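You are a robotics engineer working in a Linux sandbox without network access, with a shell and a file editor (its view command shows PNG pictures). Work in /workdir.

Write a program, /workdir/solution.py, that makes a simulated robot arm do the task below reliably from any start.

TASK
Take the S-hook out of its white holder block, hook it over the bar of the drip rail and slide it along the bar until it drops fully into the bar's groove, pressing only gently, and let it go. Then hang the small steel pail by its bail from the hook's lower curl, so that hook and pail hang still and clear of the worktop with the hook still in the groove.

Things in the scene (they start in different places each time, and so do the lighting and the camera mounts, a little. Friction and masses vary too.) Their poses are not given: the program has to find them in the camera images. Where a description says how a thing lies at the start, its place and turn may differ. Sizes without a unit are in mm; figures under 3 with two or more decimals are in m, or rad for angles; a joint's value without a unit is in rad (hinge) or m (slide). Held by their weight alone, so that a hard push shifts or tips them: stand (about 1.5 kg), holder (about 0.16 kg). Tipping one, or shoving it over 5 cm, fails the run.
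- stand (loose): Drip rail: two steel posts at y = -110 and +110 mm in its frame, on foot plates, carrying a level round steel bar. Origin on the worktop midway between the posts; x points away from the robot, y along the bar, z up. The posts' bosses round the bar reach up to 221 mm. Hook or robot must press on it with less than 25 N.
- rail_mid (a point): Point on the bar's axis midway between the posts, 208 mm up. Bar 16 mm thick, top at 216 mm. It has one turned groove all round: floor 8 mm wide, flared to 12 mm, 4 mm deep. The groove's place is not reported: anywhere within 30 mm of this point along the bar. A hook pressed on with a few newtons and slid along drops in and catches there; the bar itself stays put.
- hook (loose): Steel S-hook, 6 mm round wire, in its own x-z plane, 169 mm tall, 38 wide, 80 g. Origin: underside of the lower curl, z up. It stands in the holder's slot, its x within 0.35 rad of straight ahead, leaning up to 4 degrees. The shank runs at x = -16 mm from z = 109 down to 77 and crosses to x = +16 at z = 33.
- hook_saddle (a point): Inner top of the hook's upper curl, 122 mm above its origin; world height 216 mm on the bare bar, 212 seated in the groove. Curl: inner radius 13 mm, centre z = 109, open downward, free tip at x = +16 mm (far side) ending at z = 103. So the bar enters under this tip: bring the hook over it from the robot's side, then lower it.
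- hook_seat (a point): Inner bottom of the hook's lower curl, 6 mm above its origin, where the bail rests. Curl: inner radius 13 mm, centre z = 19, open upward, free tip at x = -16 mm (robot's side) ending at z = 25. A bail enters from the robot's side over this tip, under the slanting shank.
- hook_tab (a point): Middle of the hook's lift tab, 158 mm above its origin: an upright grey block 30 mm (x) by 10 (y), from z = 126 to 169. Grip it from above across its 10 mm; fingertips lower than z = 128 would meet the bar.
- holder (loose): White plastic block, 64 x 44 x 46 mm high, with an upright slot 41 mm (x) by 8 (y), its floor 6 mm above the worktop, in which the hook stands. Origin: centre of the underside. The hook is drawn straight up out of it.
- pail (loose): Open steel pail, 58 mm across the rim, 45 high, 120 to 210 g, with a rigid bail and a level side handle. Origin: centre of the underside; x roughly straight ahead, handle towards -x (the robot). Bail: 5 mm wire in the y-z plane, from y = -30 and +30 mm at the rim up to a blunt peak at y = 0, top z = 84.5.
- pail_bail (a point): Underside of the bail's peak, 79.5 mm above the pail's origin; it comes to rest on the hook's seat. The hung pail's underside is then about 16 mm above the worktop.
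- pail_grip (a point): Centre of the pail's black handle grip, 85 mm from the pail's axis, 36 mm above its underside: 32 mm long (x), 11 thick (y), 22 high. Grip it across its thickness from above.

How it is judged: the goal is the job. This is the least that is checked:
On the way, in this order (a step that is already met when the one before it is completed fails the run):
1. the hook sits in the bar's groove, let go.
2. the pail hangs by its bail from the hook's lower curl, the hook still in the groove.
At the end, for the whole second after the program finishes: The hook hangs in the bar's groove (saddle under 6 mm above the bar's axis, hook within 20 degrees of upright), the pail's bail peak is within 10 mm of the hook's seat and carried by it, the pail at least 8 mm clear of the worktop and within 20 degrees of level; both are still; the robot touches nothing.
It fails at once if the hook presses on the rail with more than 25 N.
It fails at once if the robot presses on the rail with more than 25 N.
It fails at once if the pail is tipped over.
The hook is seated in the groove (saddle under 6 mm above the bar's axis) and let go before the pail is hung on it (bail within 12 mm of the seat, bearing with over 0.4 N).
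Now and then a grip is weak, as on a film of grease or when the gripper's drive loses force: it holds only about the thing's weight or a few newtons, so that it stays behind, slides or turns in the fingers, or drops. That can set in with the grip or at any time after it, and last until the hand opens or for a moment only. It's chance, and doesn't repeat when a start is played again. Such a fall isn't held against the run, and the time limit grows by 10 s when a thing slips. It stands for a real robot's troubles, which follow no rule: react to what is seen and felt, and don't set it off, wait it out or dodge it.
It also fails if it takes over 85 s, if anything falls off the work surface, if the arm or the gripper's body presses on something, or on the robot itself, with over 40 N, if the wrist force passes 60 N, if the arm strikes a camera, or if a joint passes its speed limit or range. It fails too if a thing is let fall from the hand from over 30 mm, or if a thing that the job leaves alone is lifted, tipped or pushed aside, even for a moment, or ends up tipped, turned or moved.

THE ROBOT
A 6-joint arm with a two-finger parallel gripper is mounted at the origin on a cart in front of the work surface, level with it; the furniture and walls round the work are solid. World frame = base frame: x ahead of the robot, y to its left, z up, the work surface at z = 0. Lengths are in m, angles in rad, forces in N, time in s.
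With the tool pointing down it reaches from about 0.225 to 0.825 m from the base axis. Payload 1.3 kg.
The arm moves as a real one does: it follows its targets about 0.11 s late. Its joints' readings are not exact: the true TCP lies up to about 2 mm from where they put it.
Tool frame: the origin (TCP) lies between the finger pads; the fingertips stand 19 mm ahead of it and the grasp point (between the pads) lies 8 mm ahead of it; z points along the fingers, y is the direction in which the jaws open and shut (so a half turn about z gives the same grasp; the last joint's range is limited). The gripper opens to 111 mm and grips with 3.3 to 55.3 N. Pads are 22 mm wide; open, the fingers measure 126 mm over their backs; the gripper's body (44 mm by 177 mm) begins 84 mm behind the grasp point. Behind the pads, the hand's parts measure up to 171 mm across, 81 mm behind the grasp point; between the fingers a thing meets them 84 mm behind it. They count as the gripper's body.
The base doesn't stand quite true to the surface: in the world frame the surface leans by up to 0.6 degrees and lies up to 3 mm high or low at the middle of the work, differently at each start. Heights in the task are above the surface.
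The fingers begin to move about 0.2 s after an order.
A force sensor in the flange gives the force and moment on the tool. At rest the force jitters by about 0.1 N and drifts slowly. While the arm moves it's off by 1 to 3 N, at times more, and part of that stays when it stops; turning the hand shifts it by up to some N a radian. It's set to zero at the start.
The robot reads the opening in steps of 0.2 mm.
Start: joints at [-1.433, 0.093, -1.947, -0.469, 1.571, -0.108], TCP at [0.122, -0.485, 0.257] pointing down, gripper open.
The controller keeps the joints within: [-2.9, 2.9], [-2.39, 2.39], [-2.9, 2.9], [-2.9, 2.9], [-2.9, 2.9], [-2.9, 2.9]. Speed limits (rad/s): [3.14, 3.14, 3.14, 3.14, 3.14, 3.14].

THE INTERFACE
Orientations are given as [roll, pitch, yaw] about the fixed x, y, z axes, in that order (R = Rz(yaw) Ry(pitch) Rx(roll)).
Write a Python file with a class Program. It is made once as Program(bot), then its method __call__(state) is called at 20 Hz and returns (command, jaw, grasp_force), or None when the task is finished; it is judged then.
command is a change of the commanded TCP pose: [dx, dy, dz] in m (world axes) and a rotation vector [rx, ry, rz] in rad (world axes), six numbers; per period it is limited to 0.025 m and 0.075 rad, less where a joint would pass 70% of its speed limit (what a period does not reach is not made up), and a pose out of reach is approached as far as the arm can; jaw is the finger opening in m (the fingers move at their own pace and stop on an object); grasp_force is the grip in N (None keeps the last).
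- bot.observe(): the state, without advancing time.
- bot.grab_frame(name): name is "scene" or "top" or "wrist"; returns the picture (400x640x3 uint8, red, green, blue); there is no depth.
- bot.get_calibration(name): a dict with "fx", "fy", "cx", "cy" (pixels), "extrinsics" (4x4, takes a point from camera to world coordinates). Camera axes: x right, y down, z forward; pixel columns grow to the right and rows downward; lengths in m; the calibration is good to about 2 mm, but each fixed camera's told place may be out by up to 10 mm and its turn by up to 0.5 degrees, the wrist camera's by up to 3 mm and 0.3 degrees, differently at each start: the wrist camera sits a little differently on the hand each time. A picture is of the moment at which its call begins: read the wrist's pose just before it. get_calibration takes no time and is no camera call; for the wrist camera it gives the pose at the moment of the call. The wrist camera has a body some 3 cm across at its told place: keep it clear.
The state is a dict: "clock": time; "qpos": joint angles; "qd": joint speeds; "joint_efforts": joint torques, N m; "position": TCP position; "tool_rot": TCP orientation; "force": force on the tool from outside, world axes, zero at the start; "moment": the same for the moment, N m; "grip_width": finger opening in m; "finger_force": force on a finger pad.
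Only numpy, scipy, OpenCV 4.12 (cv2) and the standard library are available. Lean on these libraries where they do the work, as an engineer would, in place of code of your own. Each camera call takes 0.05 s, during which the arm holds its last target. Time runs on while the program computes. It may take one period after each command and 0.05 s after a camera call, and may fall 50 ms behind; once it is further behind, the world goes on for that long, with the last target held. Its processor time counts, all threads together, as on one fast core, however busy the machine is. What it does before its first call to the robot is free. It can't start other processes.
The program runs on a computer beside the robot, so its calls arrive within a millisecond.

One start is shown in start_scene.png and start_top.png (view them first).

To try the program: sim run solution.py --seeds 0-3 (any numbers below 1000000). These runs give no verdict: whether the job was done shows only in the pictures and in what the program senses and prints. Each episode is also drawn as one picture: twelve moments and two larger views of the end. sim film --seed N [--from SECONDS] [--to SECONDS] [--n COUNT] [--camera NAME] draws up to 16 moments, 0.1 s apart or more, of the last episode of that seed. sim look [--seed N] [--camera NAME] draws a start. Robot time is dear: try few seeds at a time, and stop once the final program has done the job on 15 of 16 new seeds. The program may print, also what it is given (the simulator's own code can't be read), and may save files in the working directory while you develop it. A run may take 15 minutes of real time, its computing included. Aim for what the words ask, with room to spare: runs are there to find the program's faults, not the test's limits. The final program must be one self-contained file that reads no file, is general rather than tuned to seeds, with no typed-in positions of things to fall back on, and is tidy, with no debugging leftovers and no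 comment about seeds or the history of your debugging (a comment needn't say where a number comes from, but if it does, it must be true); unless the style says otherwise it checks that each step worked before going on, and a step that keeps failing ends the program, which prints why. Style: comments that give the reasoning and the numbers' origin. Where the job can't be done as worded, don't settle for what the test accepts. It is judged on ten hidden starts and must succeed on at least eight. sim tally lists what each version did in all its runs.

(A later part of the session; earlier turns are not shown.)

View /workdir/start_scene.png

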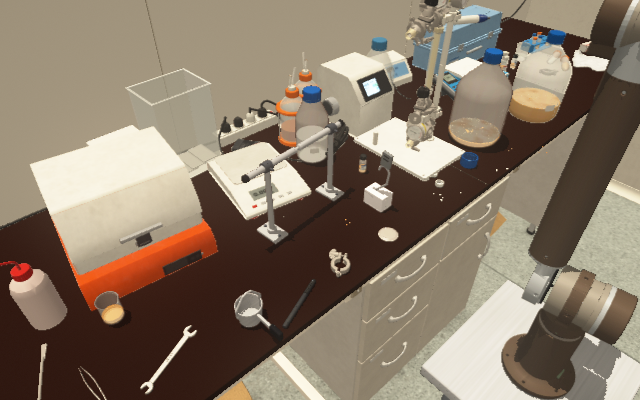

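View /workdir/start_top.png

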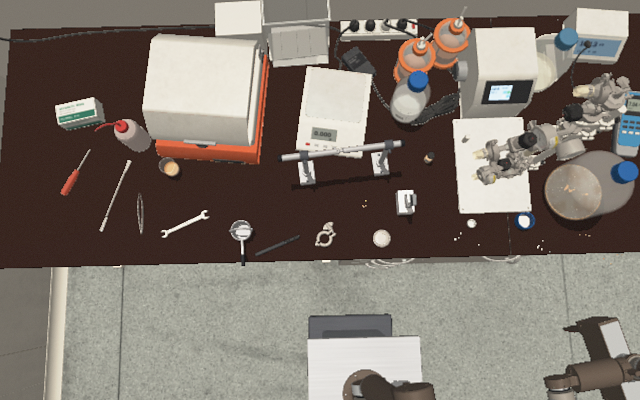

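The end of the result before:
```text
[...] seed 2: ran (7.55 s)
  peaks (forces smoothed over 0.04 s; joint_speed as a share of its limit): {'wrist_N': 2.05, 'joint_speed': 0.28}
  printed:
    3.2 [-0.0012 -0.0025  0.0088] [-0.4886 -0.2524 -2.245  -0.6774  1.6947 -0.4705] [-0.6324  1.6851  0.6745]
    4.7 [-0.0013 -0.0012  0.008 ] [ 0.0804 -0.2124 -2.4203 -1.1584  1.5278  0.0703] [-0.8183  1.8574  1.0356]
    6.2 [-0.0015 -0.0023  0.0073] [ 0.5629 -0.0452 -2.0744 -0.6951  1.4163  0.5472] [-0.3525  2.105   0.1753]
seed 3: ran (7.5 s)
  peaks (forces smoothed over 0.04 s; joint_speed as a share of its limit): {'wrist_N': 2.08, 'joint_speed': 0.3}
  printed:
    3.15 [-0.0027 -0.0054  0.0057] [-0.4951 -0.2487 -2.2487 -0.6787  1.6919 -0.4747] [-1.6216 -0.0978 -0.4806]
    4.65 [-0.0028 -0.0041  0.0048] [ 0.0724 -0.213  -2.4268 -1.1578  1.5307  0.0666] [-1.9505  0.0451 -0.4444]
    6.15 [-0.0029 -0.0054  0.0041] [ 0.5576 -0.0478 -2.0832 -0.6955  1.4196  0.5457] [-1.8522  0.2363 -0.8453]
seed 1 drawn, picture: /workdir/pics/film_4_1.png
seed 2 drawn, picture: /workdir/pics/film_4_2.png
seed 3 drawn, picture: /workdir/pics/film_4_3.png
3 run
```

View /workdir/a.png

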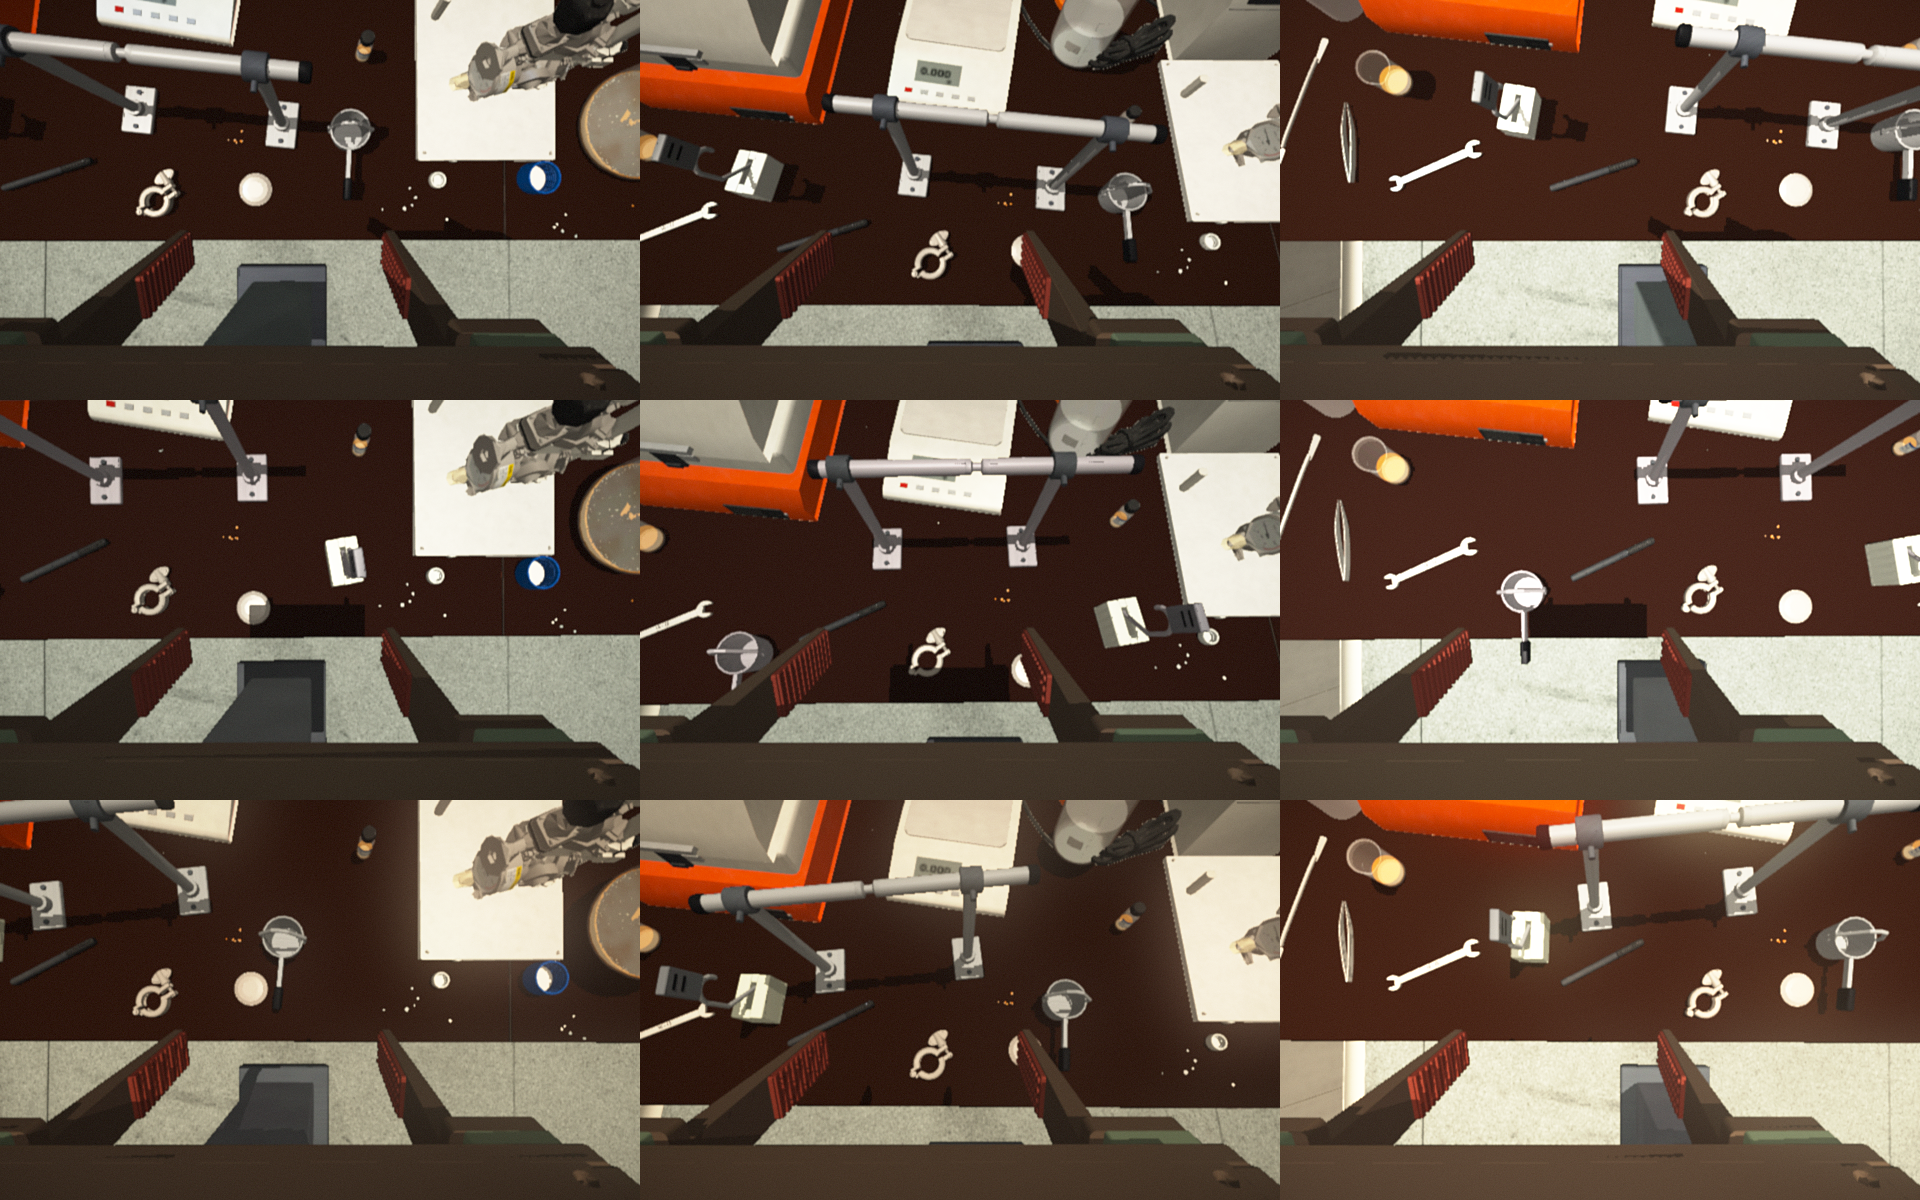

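```bash
cd /workdir; python3 - <<'E'
import pickle,glob,cv2,numpy as np
A=cv2.imread('a.png')
def c(x,y,w=160,h=120): 
    im=cv2.resize(A[y:y+h,x:x+w],None,fx=4,fy=4,interpolation=cv2.INTER_CUBIC); return (255*(im/255.)**0.6).astype('uint8')
cv2.imwrite('b.png',np.vstack([np.hstack([c(640,110),c(1080,560),c(640,930)]),np.hstack([c(270,90),c(1050,960),c(1440,560)]),np.hstack([c(820,80),c(920,430),c(1060,100)])]))
for f in sorted(glob.glob('data/sv*')):
    S=pickle.load(open(f,'rb'))
    for x in S[:3]: print(x[0],x[3]['fx'],x[3]['cx'],np.round(x[3]['extrinsics'][:3,3],3))
E
```

View /workdir/b.png

```text
top 506.38811715672915 321.82245843085036 [0.313 0.086 1.468]
scene 449.07757034887624 321.7030865129237 [-0.047  0.592  0.798]
wrist 304.63619023512996 321.4319595010146 [ 0.43  -0.142  0.471]
top 506.38811715672915 321.82245843085036 [0.316 0.091 1.459]
scene 449.07757034887624 321.7030865129237 [-0.043  0.608  0.795]
wrist 304.63619023512996 321.4319595010146 [ 0.43  -0.145  0.467]
top 506.38811715672915 321.82245843085036 [0.338 0.106 1.437]
scene 449.07757034887624 321.7030865129237 [-0.015  0.614  0.795]
wrist 304.63619023512996 321.4319595010146 [ 0.436 -0.142  0.464]
```

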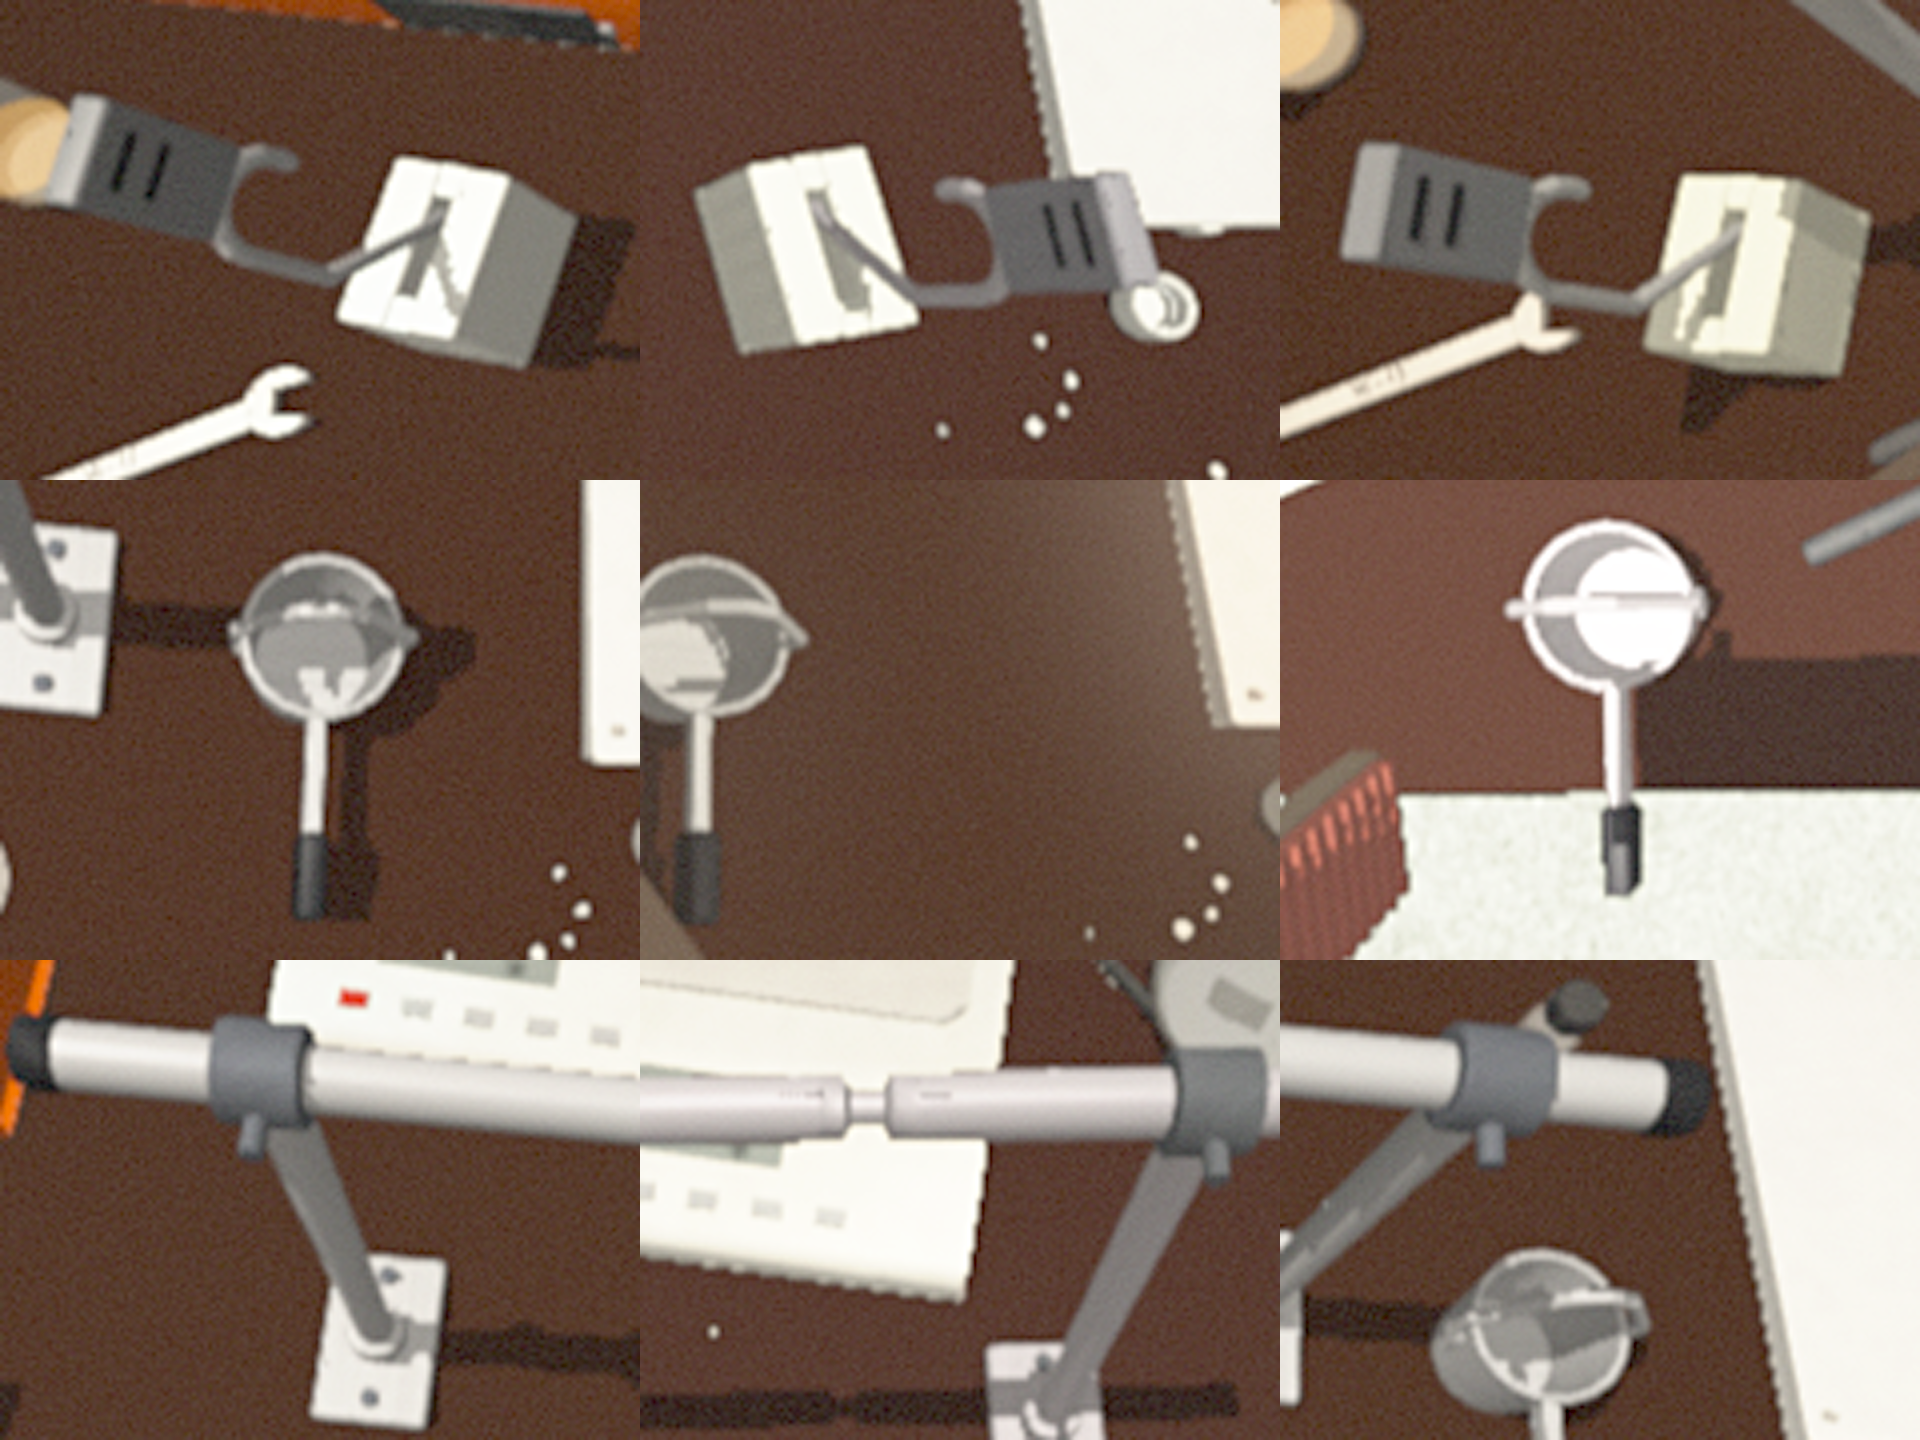

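```bash
cd /workdir; cat > dev/u.py <<'E'
import pickle,glob,cv2,numpy as np
def proj(c,P):
    E=np.array(c['extrinsics']);q=(P-E[:3,3])@E[:3,:3]
    return np.stack([c['fx']*q[...,0]/q[...,2]+c['cx'],c['fy']*q[...,1]/q[...,2]+c['cy']],-1)
def rect(c,im,z,x0,x1,y0,y1,res):
    X,Y=np.meshgrid(np.arange(x1,x0,-res),np.arange(y1,y0,-res),indexing='ij')
    uv=proj(c,np.stack([X,Y,0*X+z],-1)).astype('float32')
    return cv2.remap(im,uv[...,0],uv[...,1],cv2.INTER_CUBIC)
def gam(im): return (255*(im/255.)**0.6).astype('uint8')
E
python3 - <<'E'
import sys; sys.path.insert(0,'dev')
from u import *
F=sorted(glob.glob('data/sv*'))
S=pickle.load(open(F[1],'rb'))
a=rect(S[3][3],S[3][4],0.208,0.48,0.58,-0.08,0.32,0.00025)
b=rect(S[3][3],S[3][4],0.005,0.48,0.58,-0.08,0.32,0.00025)
c=rect(S[4][3],S[4][4],0.045,0.27,0.43,0.1,0.5,0.00025)
cv2.imwrite('a.png',gam(np.vstack([a,b,c]))[...,::-1])
cv2.imwrite('b.png',np.vstack([np.hstack([gam(rect(x[3],x[4],0.03,0.25,0.7,-0.35,0.55,0.001)) for x in pickle.load(open(f,'rb'))[:2]]) for f in F])[...,::-1])
E
```

View /workdir/a.png

View /workdir/b.png

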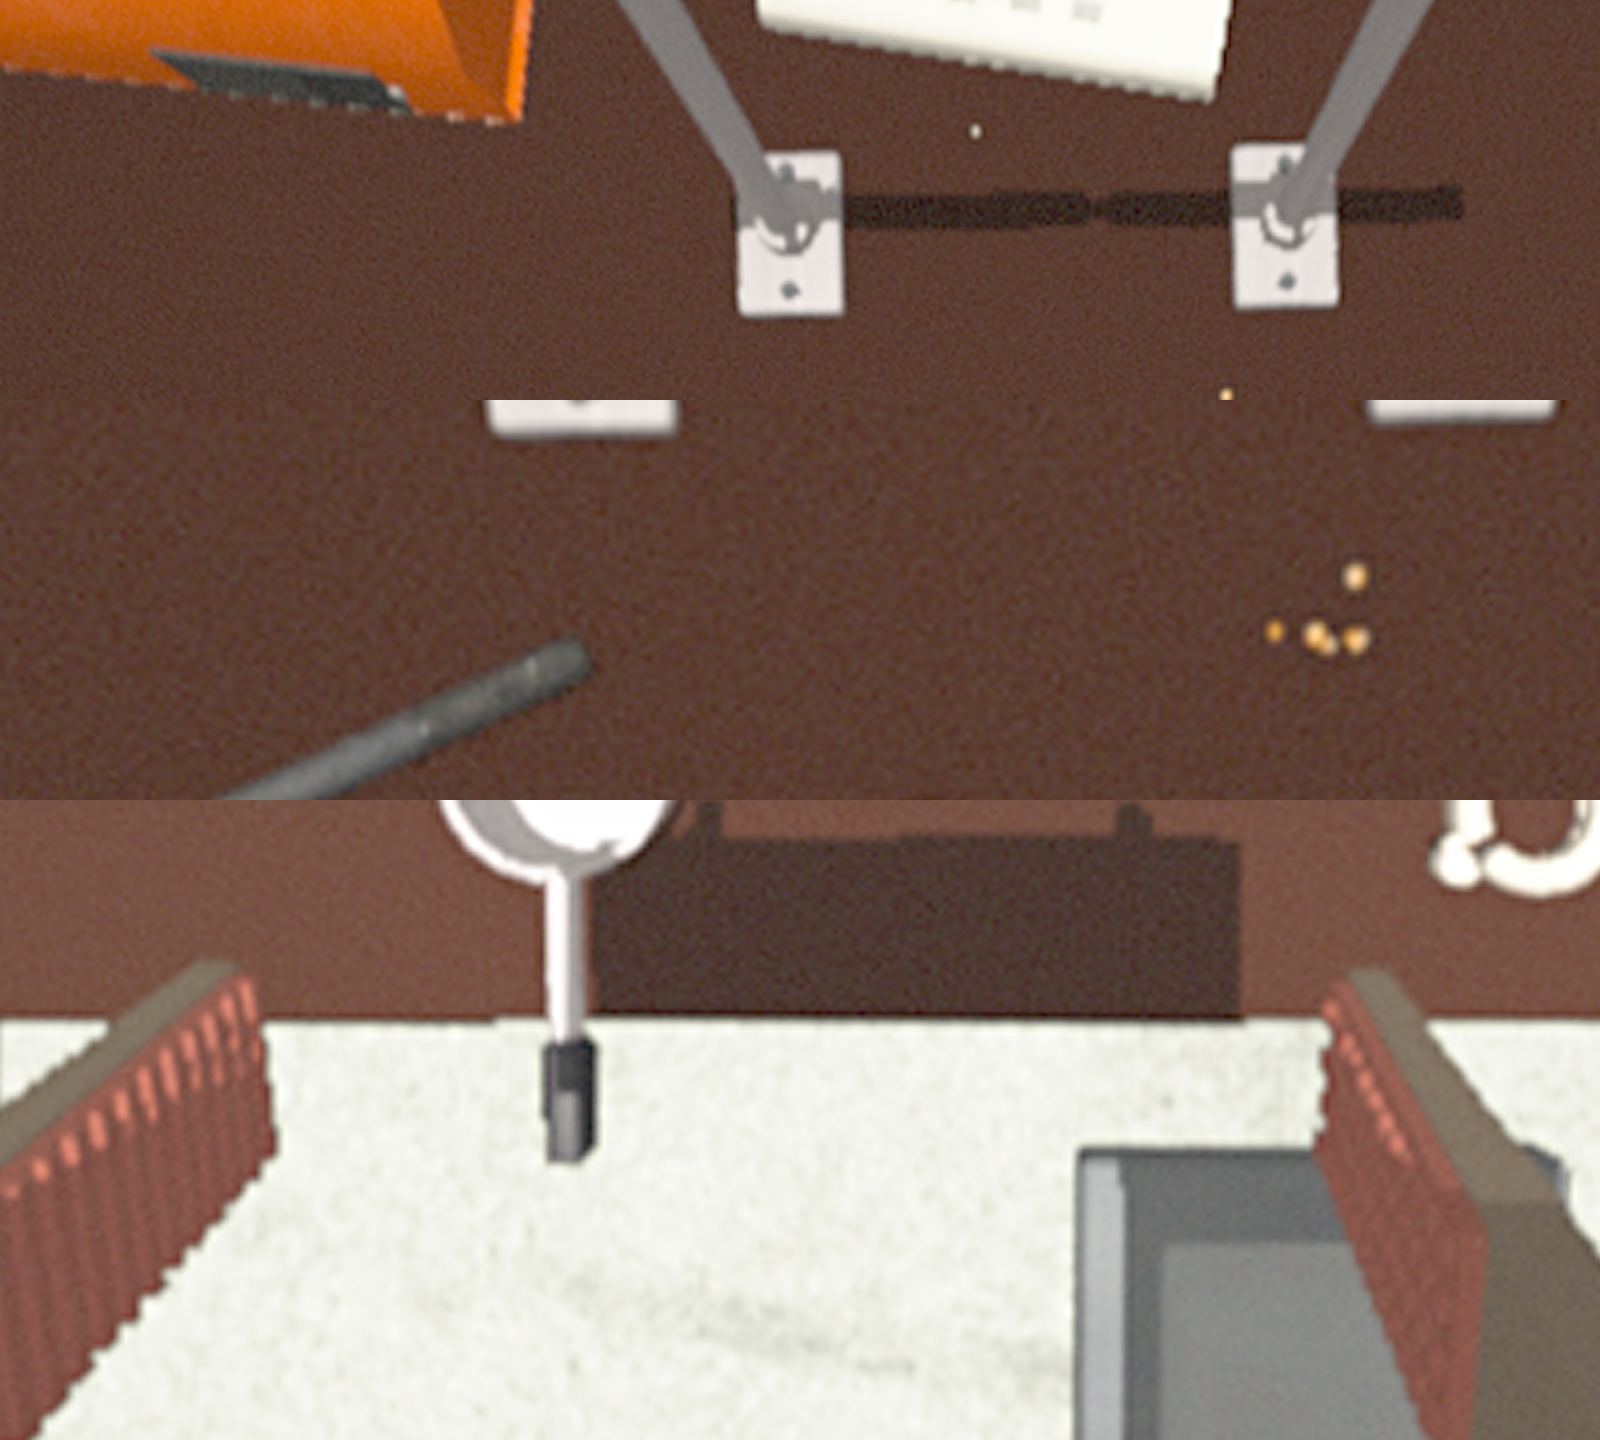

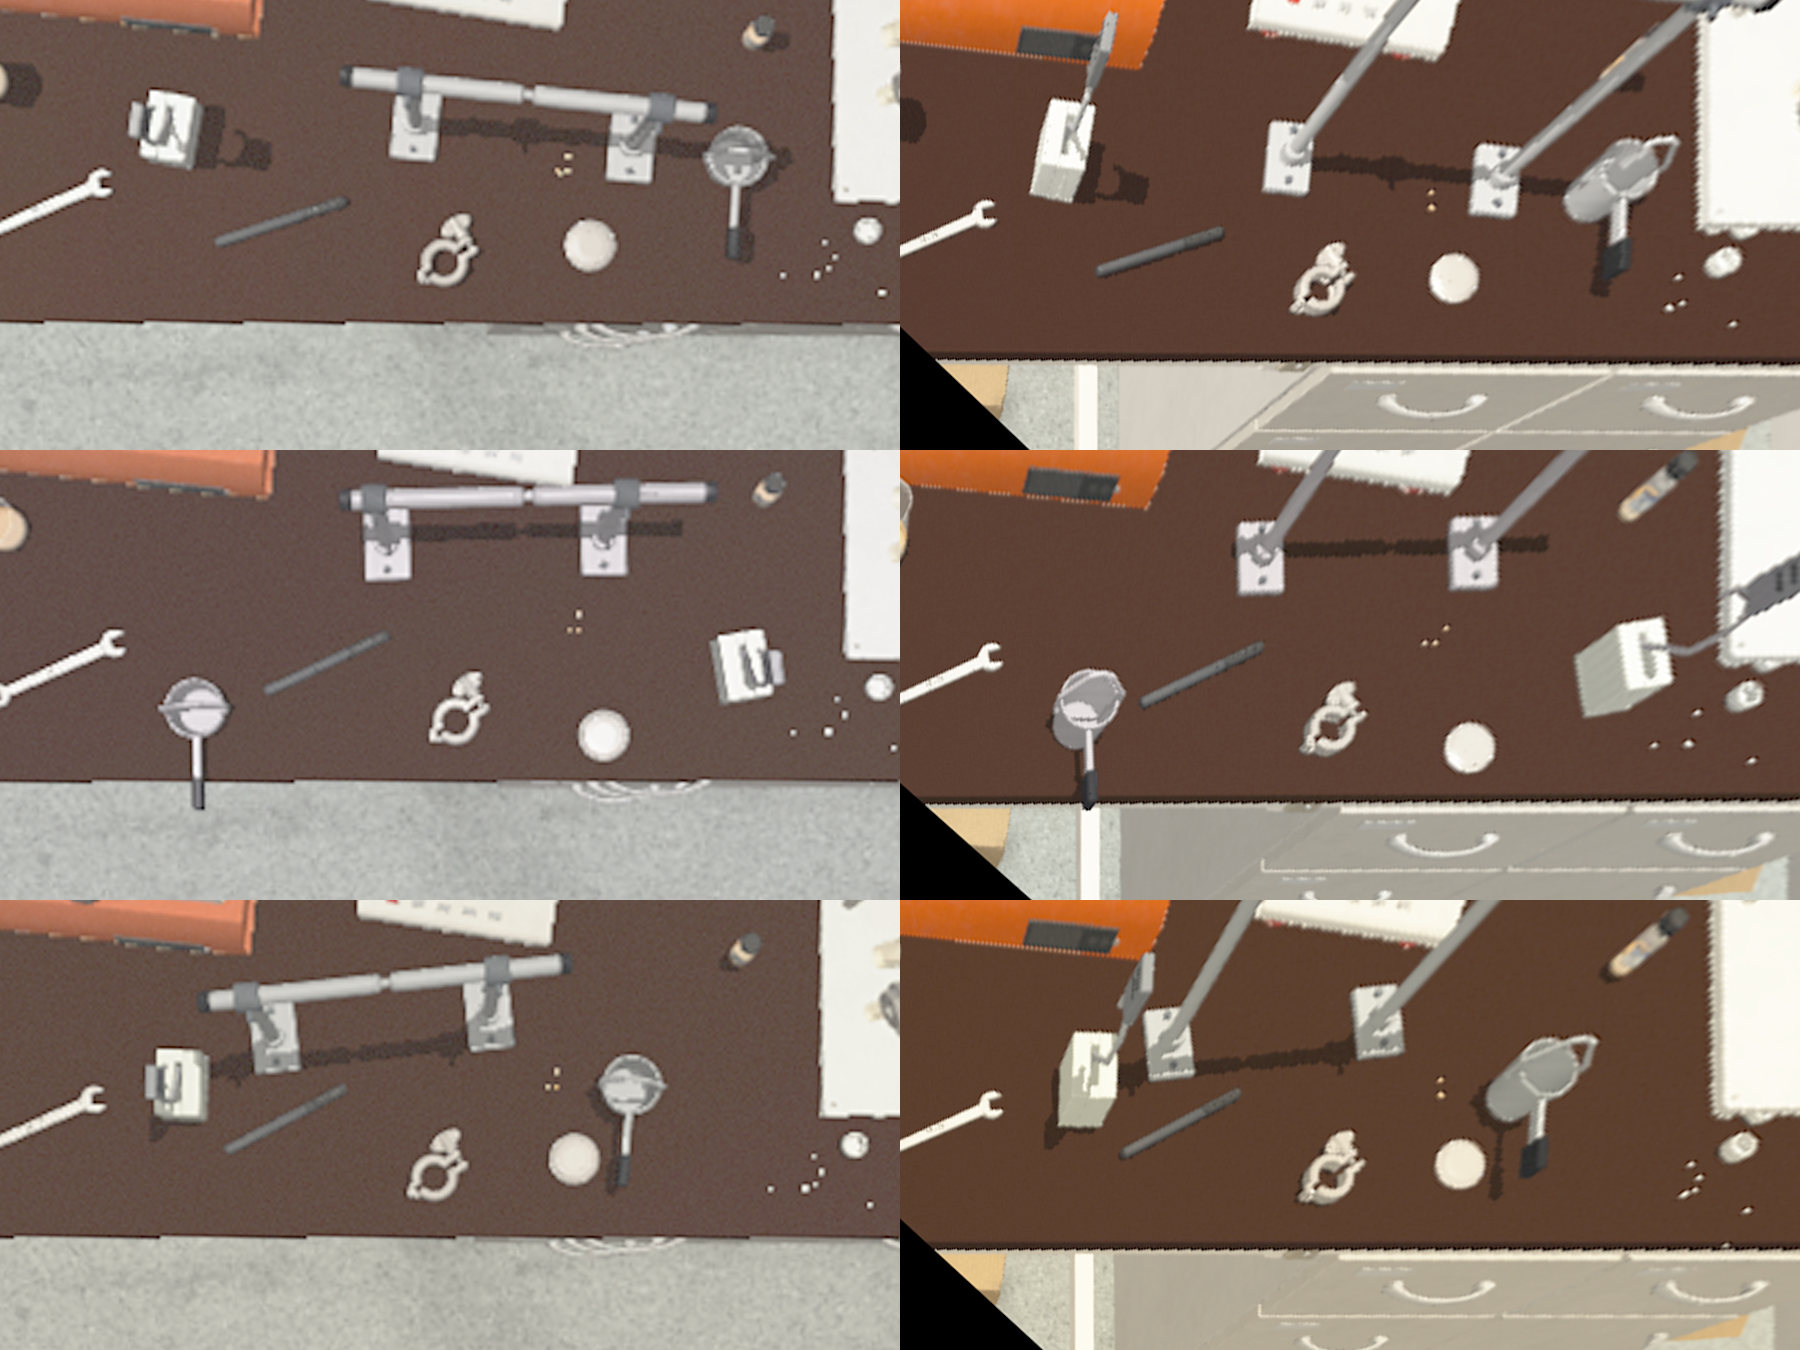

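```bash
cd /workdir; cat > dev/t2.py <<'E'
class Program(Base):
    name='st'
    def run(s):
        s.shot('top');s.shot('scene')
        yield np.zeros(6)
E
cat dev/base.py dev/t2.py > dev/p2.py; sim run dev/p2.py --seeds 4-23 | tail -1
cat > dev/vis.py <<'E'
import cv2
import numpy as np
from scipy import ndimage
from scipy.spatial.transform import Rotation

MM = 1e-3
X, Y, Z = np.eye(3)


# ---------------------------------------------------------------- poses (4x4)

def pose(position=(0, 0, 0), rotvec=(0, 0, 0)):
    T = np.eye(4)
    T[:3, :3] = Rotation.from_rotvec(rotvec).as_matrix()
    T[:3, 3] = position
    return T


def apply(T, points):
    return np.asarray(points) @ T[:3, :3].T + T[:3, 3]


def rotvec_of(T):
    return Rotation.from_matrix(T[:3, :3]).as_rotvec()


def yaw_of(T):
    return np.arctan2(T[1, 0], T[0, 0])


def unit(v):
    return v / np.maximum(np.linalg.norm(v, axis=-1, keepdims=True), 1e-12)


inv = np.linalg.inv


# ---------------------------------------------------------------- shapes

class Model:
    """A thing's outline, built in mm and kept in m."""

    def __init__(self):
        self.rows = []
        self.solids = []

    def wire(self, corners, radius=0.0, step=3.0):
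        corners = np.array(corners, float)
        for a, b in zip(corners, corners[1:]):
            length = np.linalg.norm(b - a)
            n = max(1, round(length / step))
            for u in (np.arange(n) + 0.5) / n:
                for side in (radius, -radius) if radius else (0.0,):
                    self.rows.append([*(a + u * (b - a)) * MM, *(b - a) / length, side * MM])
        return self

    def solid(self, centre, size):
        self.solids.append((pose(np.array(centre) * MM), np.array(size) * MM / 2))
        return self

    def box(self, centre, size, step=4.0):
        half = np.array(size) / 2
        for axis in range(3):
            for signs in ((1, 1), (1, -1), (-1, 1), (-1, -1)):
                self.wire([centre + half * np.insert(signs, axis, end) for end in (-1, 1)], step=step)
        return self.solid(centre, size)

    def outline(self, T, eye, blockers=()):
        rows = self.rows = np.asarray(self.rows)
        points, tangents = apply(T, rows[:, :3]), rows[:, 3:6] @ T[:3, :3].T
        across = np.cross(tangents, unit(points - eye))
        points = points + rows[:, 6:] * unit(across)
        seen = np.linalg.norm(across, axis=1) > 0.2
        for frame, half in [(T @ S, half) for S, half in self.solids] + list(blockers):
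            seen &= ~hidden(points, eye, frame, half)
        return points[seen], tangents[seen]


def hidden(points, eye, frame, half):
    back = inv(frame)
    start = apply(back, points)
    ray = apply(back, eye) - start + 1e-12
    half = half - 0.2 * MM
    a, b = (-half - start) / ray, (half - start) / ray
    return np.maximum(np.minimum(a, b).max(1), 0) < np.minimum(np.maximum(a, b).min(1), 1)


def arc(centre, u, v, radius, start=0, stop=360, n=24):
    angles = np.radians(np.linspace(start, stop, n + 1))[:, None]
    return list(centre + radius * (np.cos(angles) * u + np.sin(angles) * v))


def stand_model():
    m = Model()
    for y in (-110, 110):
        m.box((0, y, 3), (70, 44, 6), step=7)
        m.wire([(0, y, 25), (0, y, 190)], 7, step=12).solid((0, y, 100), (10, 10, 190))
        m.wire([(0, y - 9, 208), (0, y + 9, 208)], 13, step=5).solid((0, y, 208), (18, 22, 18))
    return m.wire([(0, -95, 208), (0, 95, 208)], 8, step=5).solid((0, 0, 208), (11, 260, 11))


def hook_model():
    wire = [(16, 0, 103)] + arc((0, 0, 109), X, Z, 16, 0, 180, 14) + [(-16, 0, 77), (16, 0, 33)]
    wire += arc((0, 0, 19), X, Z, 16, 0, -180, 14) + [(-16, 0, 25)]
    return Model().wire(wire, 3).box((0, 0, 147.5), (30, 10, 43), step=3)


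def holder_model():
    return Model().box((0, 0, 23), (64, 44, 46))


def pail_model():
    m = Model().wire(arc((0, 0, 45), X, Y, 29, n=48))
    m.wire([(-32, 0, 36), (-67, 0, 36)], 4).box((-85, 0, 36), (32, 11, 22))
    m.wire([(0, -30, 47), (0, -30, 55), (0, -5, 82), (0, 5, 82), (0, 30, 55), (0, 30, 47)], 2.5)
    return m


STAND, HOOK, HOLDER, PAIL = stand_model(), hook_model(), holder_model(), pail_model()


class View:
    def __init__(self, image, calibration, blockers=()):
        self.image=image
        self.camera = np.array(calibration["extrinsics"])
        self.eye = self.camera[:3, 3]
        self.focal = np.array([calibration["fx"], calibration["fy"]])
        self.centre = np.array([calibration["cx"], calibration["cy"]])
        self.blockers = list(blockers)
        self.grey = cv2.GaussianBlur(image.astype(np.float32) @ np.float32([-0.5, 0.5, 0.5]), (0, 0), 0.7)
        self.slope = np.dstack([cv2.Sobel(self.grey, -1, 1, 0, scale=1 / 8), cv2.Sobel(self.grey, -1, 0, 1, scale=1 / 8)])

    def project(self, points):
        local = (points - self.eye) @ self.camera[:3, :3]
        return self.centre + self.focal * local[..., :2] / np.maximum(local[..., 2:], 1e-3)

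    def inside(self, pixels):
        return ((pixels > 3) & (pixels < np.array(self.grey.shape[::-1]) - 4)).all(-1)

    def outline(self, model, T, clip=True):
        points, tangents = model.outline(T, self.eye, self.blockers)
        pixels = self.project(points)
        along = unit(self.project(points + MM * tangents) - pixels)
        keep = self.inside(pixels) | (not clip)
        return points[keep], pixels[keep], (along[:, ::-1] * (1, -1))[keep]

    def support(self, pixels, normals):
        """0..1 for each outline point"""
        h, w = self.grey.shape
        g = self.slope[np.clip(np.rint(pixels[..., 1]).astype(int), 0, h - 1), np.clip(np.rint(pixels[..., 0]).astype(int), 0, w - 1)]
        across = (g * normals).sum(-1) ** 2
        total = (g * g).sum(-1)
        return across ** 2 / ((total + 1e-6) * (total + EDGE ** 2)) * self.inside(pixels)

    def find_edges(self, pixels, normals, reach):
        offsets = np.arange(-reach - 1, reach + 1.1, 0.5)
        line = (pixels[:, None] + offsets[:, None] * normals[:, None]).astype(np.float32)
        g = cv2.remap(self.slope, line[..., 0], line[..., 1], cv2.INTER_CUBIC)
        across = np.abs((g * normals[:, None]).sum(-1))
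        total = (g * g).sum(-1)[:, 1:-1]
        a, b, c = across[:, :-2], across[:, 1:-1], across[:, 2:]
        strength = (b >= a) * (b > c) * b ** 4 / ((total + 1e-6) * (total + EDGE ** 2))
        at = offsets[1:-1] + 0.25 * (c - a) / np.maximum(2 * b - a - c, 1e-6)
        pick = (np.arange(len(b)), np.argmax(strength * np.exp(-(offsets[1:-1] / reach) ** 2), 1))
        return np.clip(at[pick], -reach-1, reach+1), strength[pick]


EDGE = 3.0


def score(model, views, T):
    hits = [v.support(*v.outline(model, T)[1:]) for v in views]
    hits = np.concatenate(hits)
    return hits.sum() / max(len(hits), 20)


def refine(model, views, start, prior, sigma, reaches=(5, 4, 3, 2, 2, 1.5, 1.5)):
    T = start
    for reach in reaches:
        away = inv(prior) @ T
        H = np.diag(1 / np.square(sigma))
        b = -H @ np.r_[away[:3, 3], rotvec_of(away)]
        rows, gaps, weights = [], [], []
        for view in views:
            points, pixels, normals = view.outline(model, T)
            if len(points) == 0:
                continue
            gap, weight = view.find_edges(pixels, normals, reach)
            axes = T[:3, :3].T
            motions = [np.broadcast_to(a, points.shape) for a in axes] + [np.cross(a, points - T[:3, 3]) for a in axes]
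            rows.append((((view.project(points + 1e-5 * np.array(motions)) - pixels) * normals).sum(-1) / 1e-5).T)
            gaps.append(gap)
            weights.append(weight)
        if not rows:
            return T, 0.0
        J, gap, weight = np.vstack(rows), np.concatenate(gaps), np.concatenate(weights)
        step = np.zeros(6)
        for _ in range(4):
            w = weight / (1 + ((gap - J @ step) / (0.4 * reach)) ** 2) / 1.5 ** 2
            step = np.linalg.solve(H + J.T @ (w[:, None] * J), b + J.T @ (w * gap))
        T = T @ pose(step[:3], step[3:])
    return T, score(model, views, T)


def sweep(model, view, xs, ys, yaws, z=0.0, tile=20):
    """score map (x, y, yaw)"""
    out = np.zeros((len(xs), len(ys), len(yaws)))
    for i in range(0, len(xs), tile):
        for j in range(0, len(ys), tile):
            grid = np.stack(np.meshgrid(xs[i:i + tile], ys[j:j + tile], [z], indexing="ij"), -1)
            middle = grid.mean((0, 1, 2))
            for k, yaw in enumerate(yaws):
                points, _, normals = view.outline(model, pose(middle, yaw * Z), clip=False)
                every = max(1, len(points) // 50) | 1
                if len(points):
                    out[i:i + tile, j:j + tile, k] = view.support(view.project(grid + (points[::every] - middle)), normals[::every]).mean(-1)
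    return out
E
cat >> dev/u.py <<'E'
def draw(view,items,scale=3,crop=None):
    im=cv2.resize(gam(view.image),None,fx=scale,fy=scale,interpolation=cv2.INTER_CUBIC)
    allp=[]
    for m,T in items:
        px=view.outline(m,T)[1]; allp.append(px)
        for p in px: cv2.circle(im,tuple(np.rint(((p+.5)*scale-.5)*8).astype(int)),8,(0,255,0),-1,cv2.LINE_AA,3)
    if crop:
        a=np.vstack(allp); c=(a.min(0)+a.max(0))/2*scale if len(a) else (0,0)
        im=cv2.getRectSubPix(im,crop,(float(round(c[0])),float(round(c[1]))))
    return im[...,::-1]
def sheet(ims,n,name):
    ims=list(ims)
    while len(ims)%n: ims.append(ims[0]*0)
    cv2.imwrite(name,np.vstack([np.hstack(ims[i:i+n]) for i in range(0,len(ims),n)]))
E
cat > dev/tc.py <<'E'
from u import *
from vis import *
import time
np.set_printoptions(precision=3,suppress=True,linewidth=150)
xs=np.arange(.33,.72,.004);ys=np.arange(-.35,.5,.004)
HH=Model().box((0,0,23),(64,44,46)).box((0,0,153.5),(30,10,43),step=6)
ims=[]
for f in sorted(glob.glob('../data/s[vt]*')):
    S=pickle.load(open(f,'rb'));V=[View(x[4],x[3]) for x in S[:2]]
    t=time.time();o=[];it=[]
    for m in (STAND,HOLDER,PAIL):
        yaws=np.arange(-.35,.36,.035 if m is STAND else 0.14)
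        M=[sweep(m,v,xs,ys,yaws) for v in V]
        tot=M[0]+ndimage.maximum_filter(M[1],(15,15,3))
        i=np.unravel_index(tot.argmax(),tot.shape);b=tot[i];m0=M[0][i]
        tot[max(0,i[0]-10):i[0]+10,max(0,i[1]-10):i[1]+10]=0
        o.append(f'{xs[i[0]]:.3f} {ys[i[1]]:6.3f} {yaws[i[2]]:5.2f} s={m0:.2f} {b:.2f}/{tot.max():.2f}');it.append((m,pose((xs[i[0]],ys[i[1]],0),yaws[i[2]]*Z)))
    print(' | '.join(o),round(time.time()-t,1));ims.append(draw(V[0],it,2,(480,240)))
sheet(ims,4,'../a.png')
E
cd dev; OMP_NUM_THREADS=1 python3 tc.py
```

View /workdir/a.png

```text
20 run
0.586  0.086 -0.07 s=0.81 1.64/1.09 | 0.546 -0.194 -0.21 s=0.78 1.61/1.29 | 0.570  0.286 -0.07 s=0.64 1.25/0.78 15.1
0.618  0.110 -0.07 s=0.78 1.59/1.08 | 0.494 -0.142  0.21 s=0.82 1.65/1.23 | 0.466  0.390  0.07 s=0.60 1.26/0.94 15.9
0.622  0.022  0.00 s=0.83 1.64/1.06 | 0.462  0.314  0.21 s=0.89 1.74/1.20 | 0.498 -0.162 -0.21 s=0.63 1.19/0.92 14.2
0.626  0.110 -0.07 s=0.80 1.57/0.98 | 0.526  0.278 -0.07 s=0.88 1.68/1.12 | 0.542 -0.186 -0.21 s=0.60 1.15/0.80 14.0
0.610  0.042 -0.07 s=0.80 1.59/1.00 | 0.474 -0.090  0.07 s=0.89 1.66/1.21 | 0.506  0.382  0.07 s=0.50 1.02/0.95 14.2
0.598  0.102  0.07 s=0.85 1.65/1.10 | 0.478 -0.226 -0.35 s=0.76 1.57/1.19 | 0.506  0.334 -0.21 s=0.67 1.27/0.80 13.5
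0.598  0.022  0.07 s=0.81 1.68/1.11 | 0.566  0.366 -0.21 s=0.80 1.62/1.16 | 0.586 -0.190 -0.35 s=0.65 1.24/0.82 12.5
0.566  0.034 -0.10 s=0.85 1.71/1.05 | 0.522 -0.214  0.21 s=0.80 1.65/1.20 | 0.494  0.290  0.07 s=0.65 1.26/0.90 14.8
0.574  0.082 -0.10 s=0.81 1.61/1.28 | 0.470  0.374  0.35 s=0.79 1.59/1.18 | 0.514 -0.158 -0.35 s=0.67 1.22/0.85 15.4
0.642  0.062 -0.07 s=0.79 1.61/1.16 | 0.590 -0.146  0.35 s=0.77 1.59/1.21 | 0.514  0.286 -0.21 s=0.68 1.33/0.79 15.6
0.582  0.126  0.11 s=0.84 1.60/0.95 | 0.514  0.354  0.07 s=0.87 1.65/1.21 | 0.470 -0.194  0.07 s=0.68 1.21/0.83 16.1
0.590  0.146 -0.07 s=0.82 1.58/0.96 | 0.494 -0.090  0.07 s=0.86 1.64/1.15 | 0.506  0.318 -0.07 s=0.60 1.23/0.79 16.0
0.606  0.090 -0.03 s=0.81 1.58/1.27 | 0.470  0.302 -0.21 s=0.89 1.75/1.18 | 0.526 -0.194 -0.21 s=0.64 1.22/0.82 15.7
0.598  0.110 -0.03 s=0.83 1.61/1.04 | 0.494  0.330  0.21 s=0.90 1.66/1.15 | 0.534 -0.174 -0.35 s=0.65 1.23/0.84 16.5
0.578  0.094 -0.07 s=0.80 1.61/0.98 | 0.550  0.294 -0.07 s=0.75 1.58/1.17 | 0.538 -0.182  0.07 s=0.57 1.13/0.89 15.0
0.578  0.166 -0.10 s=0.78 1.55/1.00 | 0.546  0.378 -0.21 s=0.79 1.70/1.09 | 0.546 -0.138 -0.07 s=0.63 1.24/0.71 15.1
0.594  0.046  0.00 s=0.76 1.57/1.06 | 0.510  0.294  0.07 s=0.90 1.73/1.13 | 0.518 -0.166 -0.07 s=0.53 1.14/0.89 14.3
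0.626  0.066 -0.10 s=0.83 1.64/1.36 | 0.526 -0.218  0.07 s=0.76 1.56/1.21 | 0.526  0.370  0.35 s=0.60 1.23/0.90 12.9
0.622  0.058  0.04 s=0.83 1.62/1.28 | 0.498  0.386 -0.21 s=0.78 1.66/1.17 | 0.558 -0.134  0.07 s=0.70 1.27/0.90 14.8
0.622  0.054 -0.07 s=0.78 1.54/1.06 | 0.518  0.374  0.21 s=0.77 1.60/1.24 | 0.534 -0.146 -0.21 s=0.59 1.20/0.84 15.1
0.570  0.026 -0.07 s=0.81 1.59/1.24 | 0.570  0.382 -0.21 s=0.76 1.61/1.13 | 0.542 -0.186 -0.07 s=0.62 1.20/0.87 15.4
0.614  0.054  0.04 s=0.75 1.47/1.18 | 0.482 -0.190  0.21 s=0.82 1.62/1.11 | 0.442  0.354  0.07 s=0.69 1.28/0.86 11.8
0.582  0.170  0.14 s=0.79 1.58/0.98 | 0.514  0.370 -0.07 s=0.77 1.54/1.20 | 0.514 -0.078 -0.07 s=0.66 1.23/0.85 11.8
```

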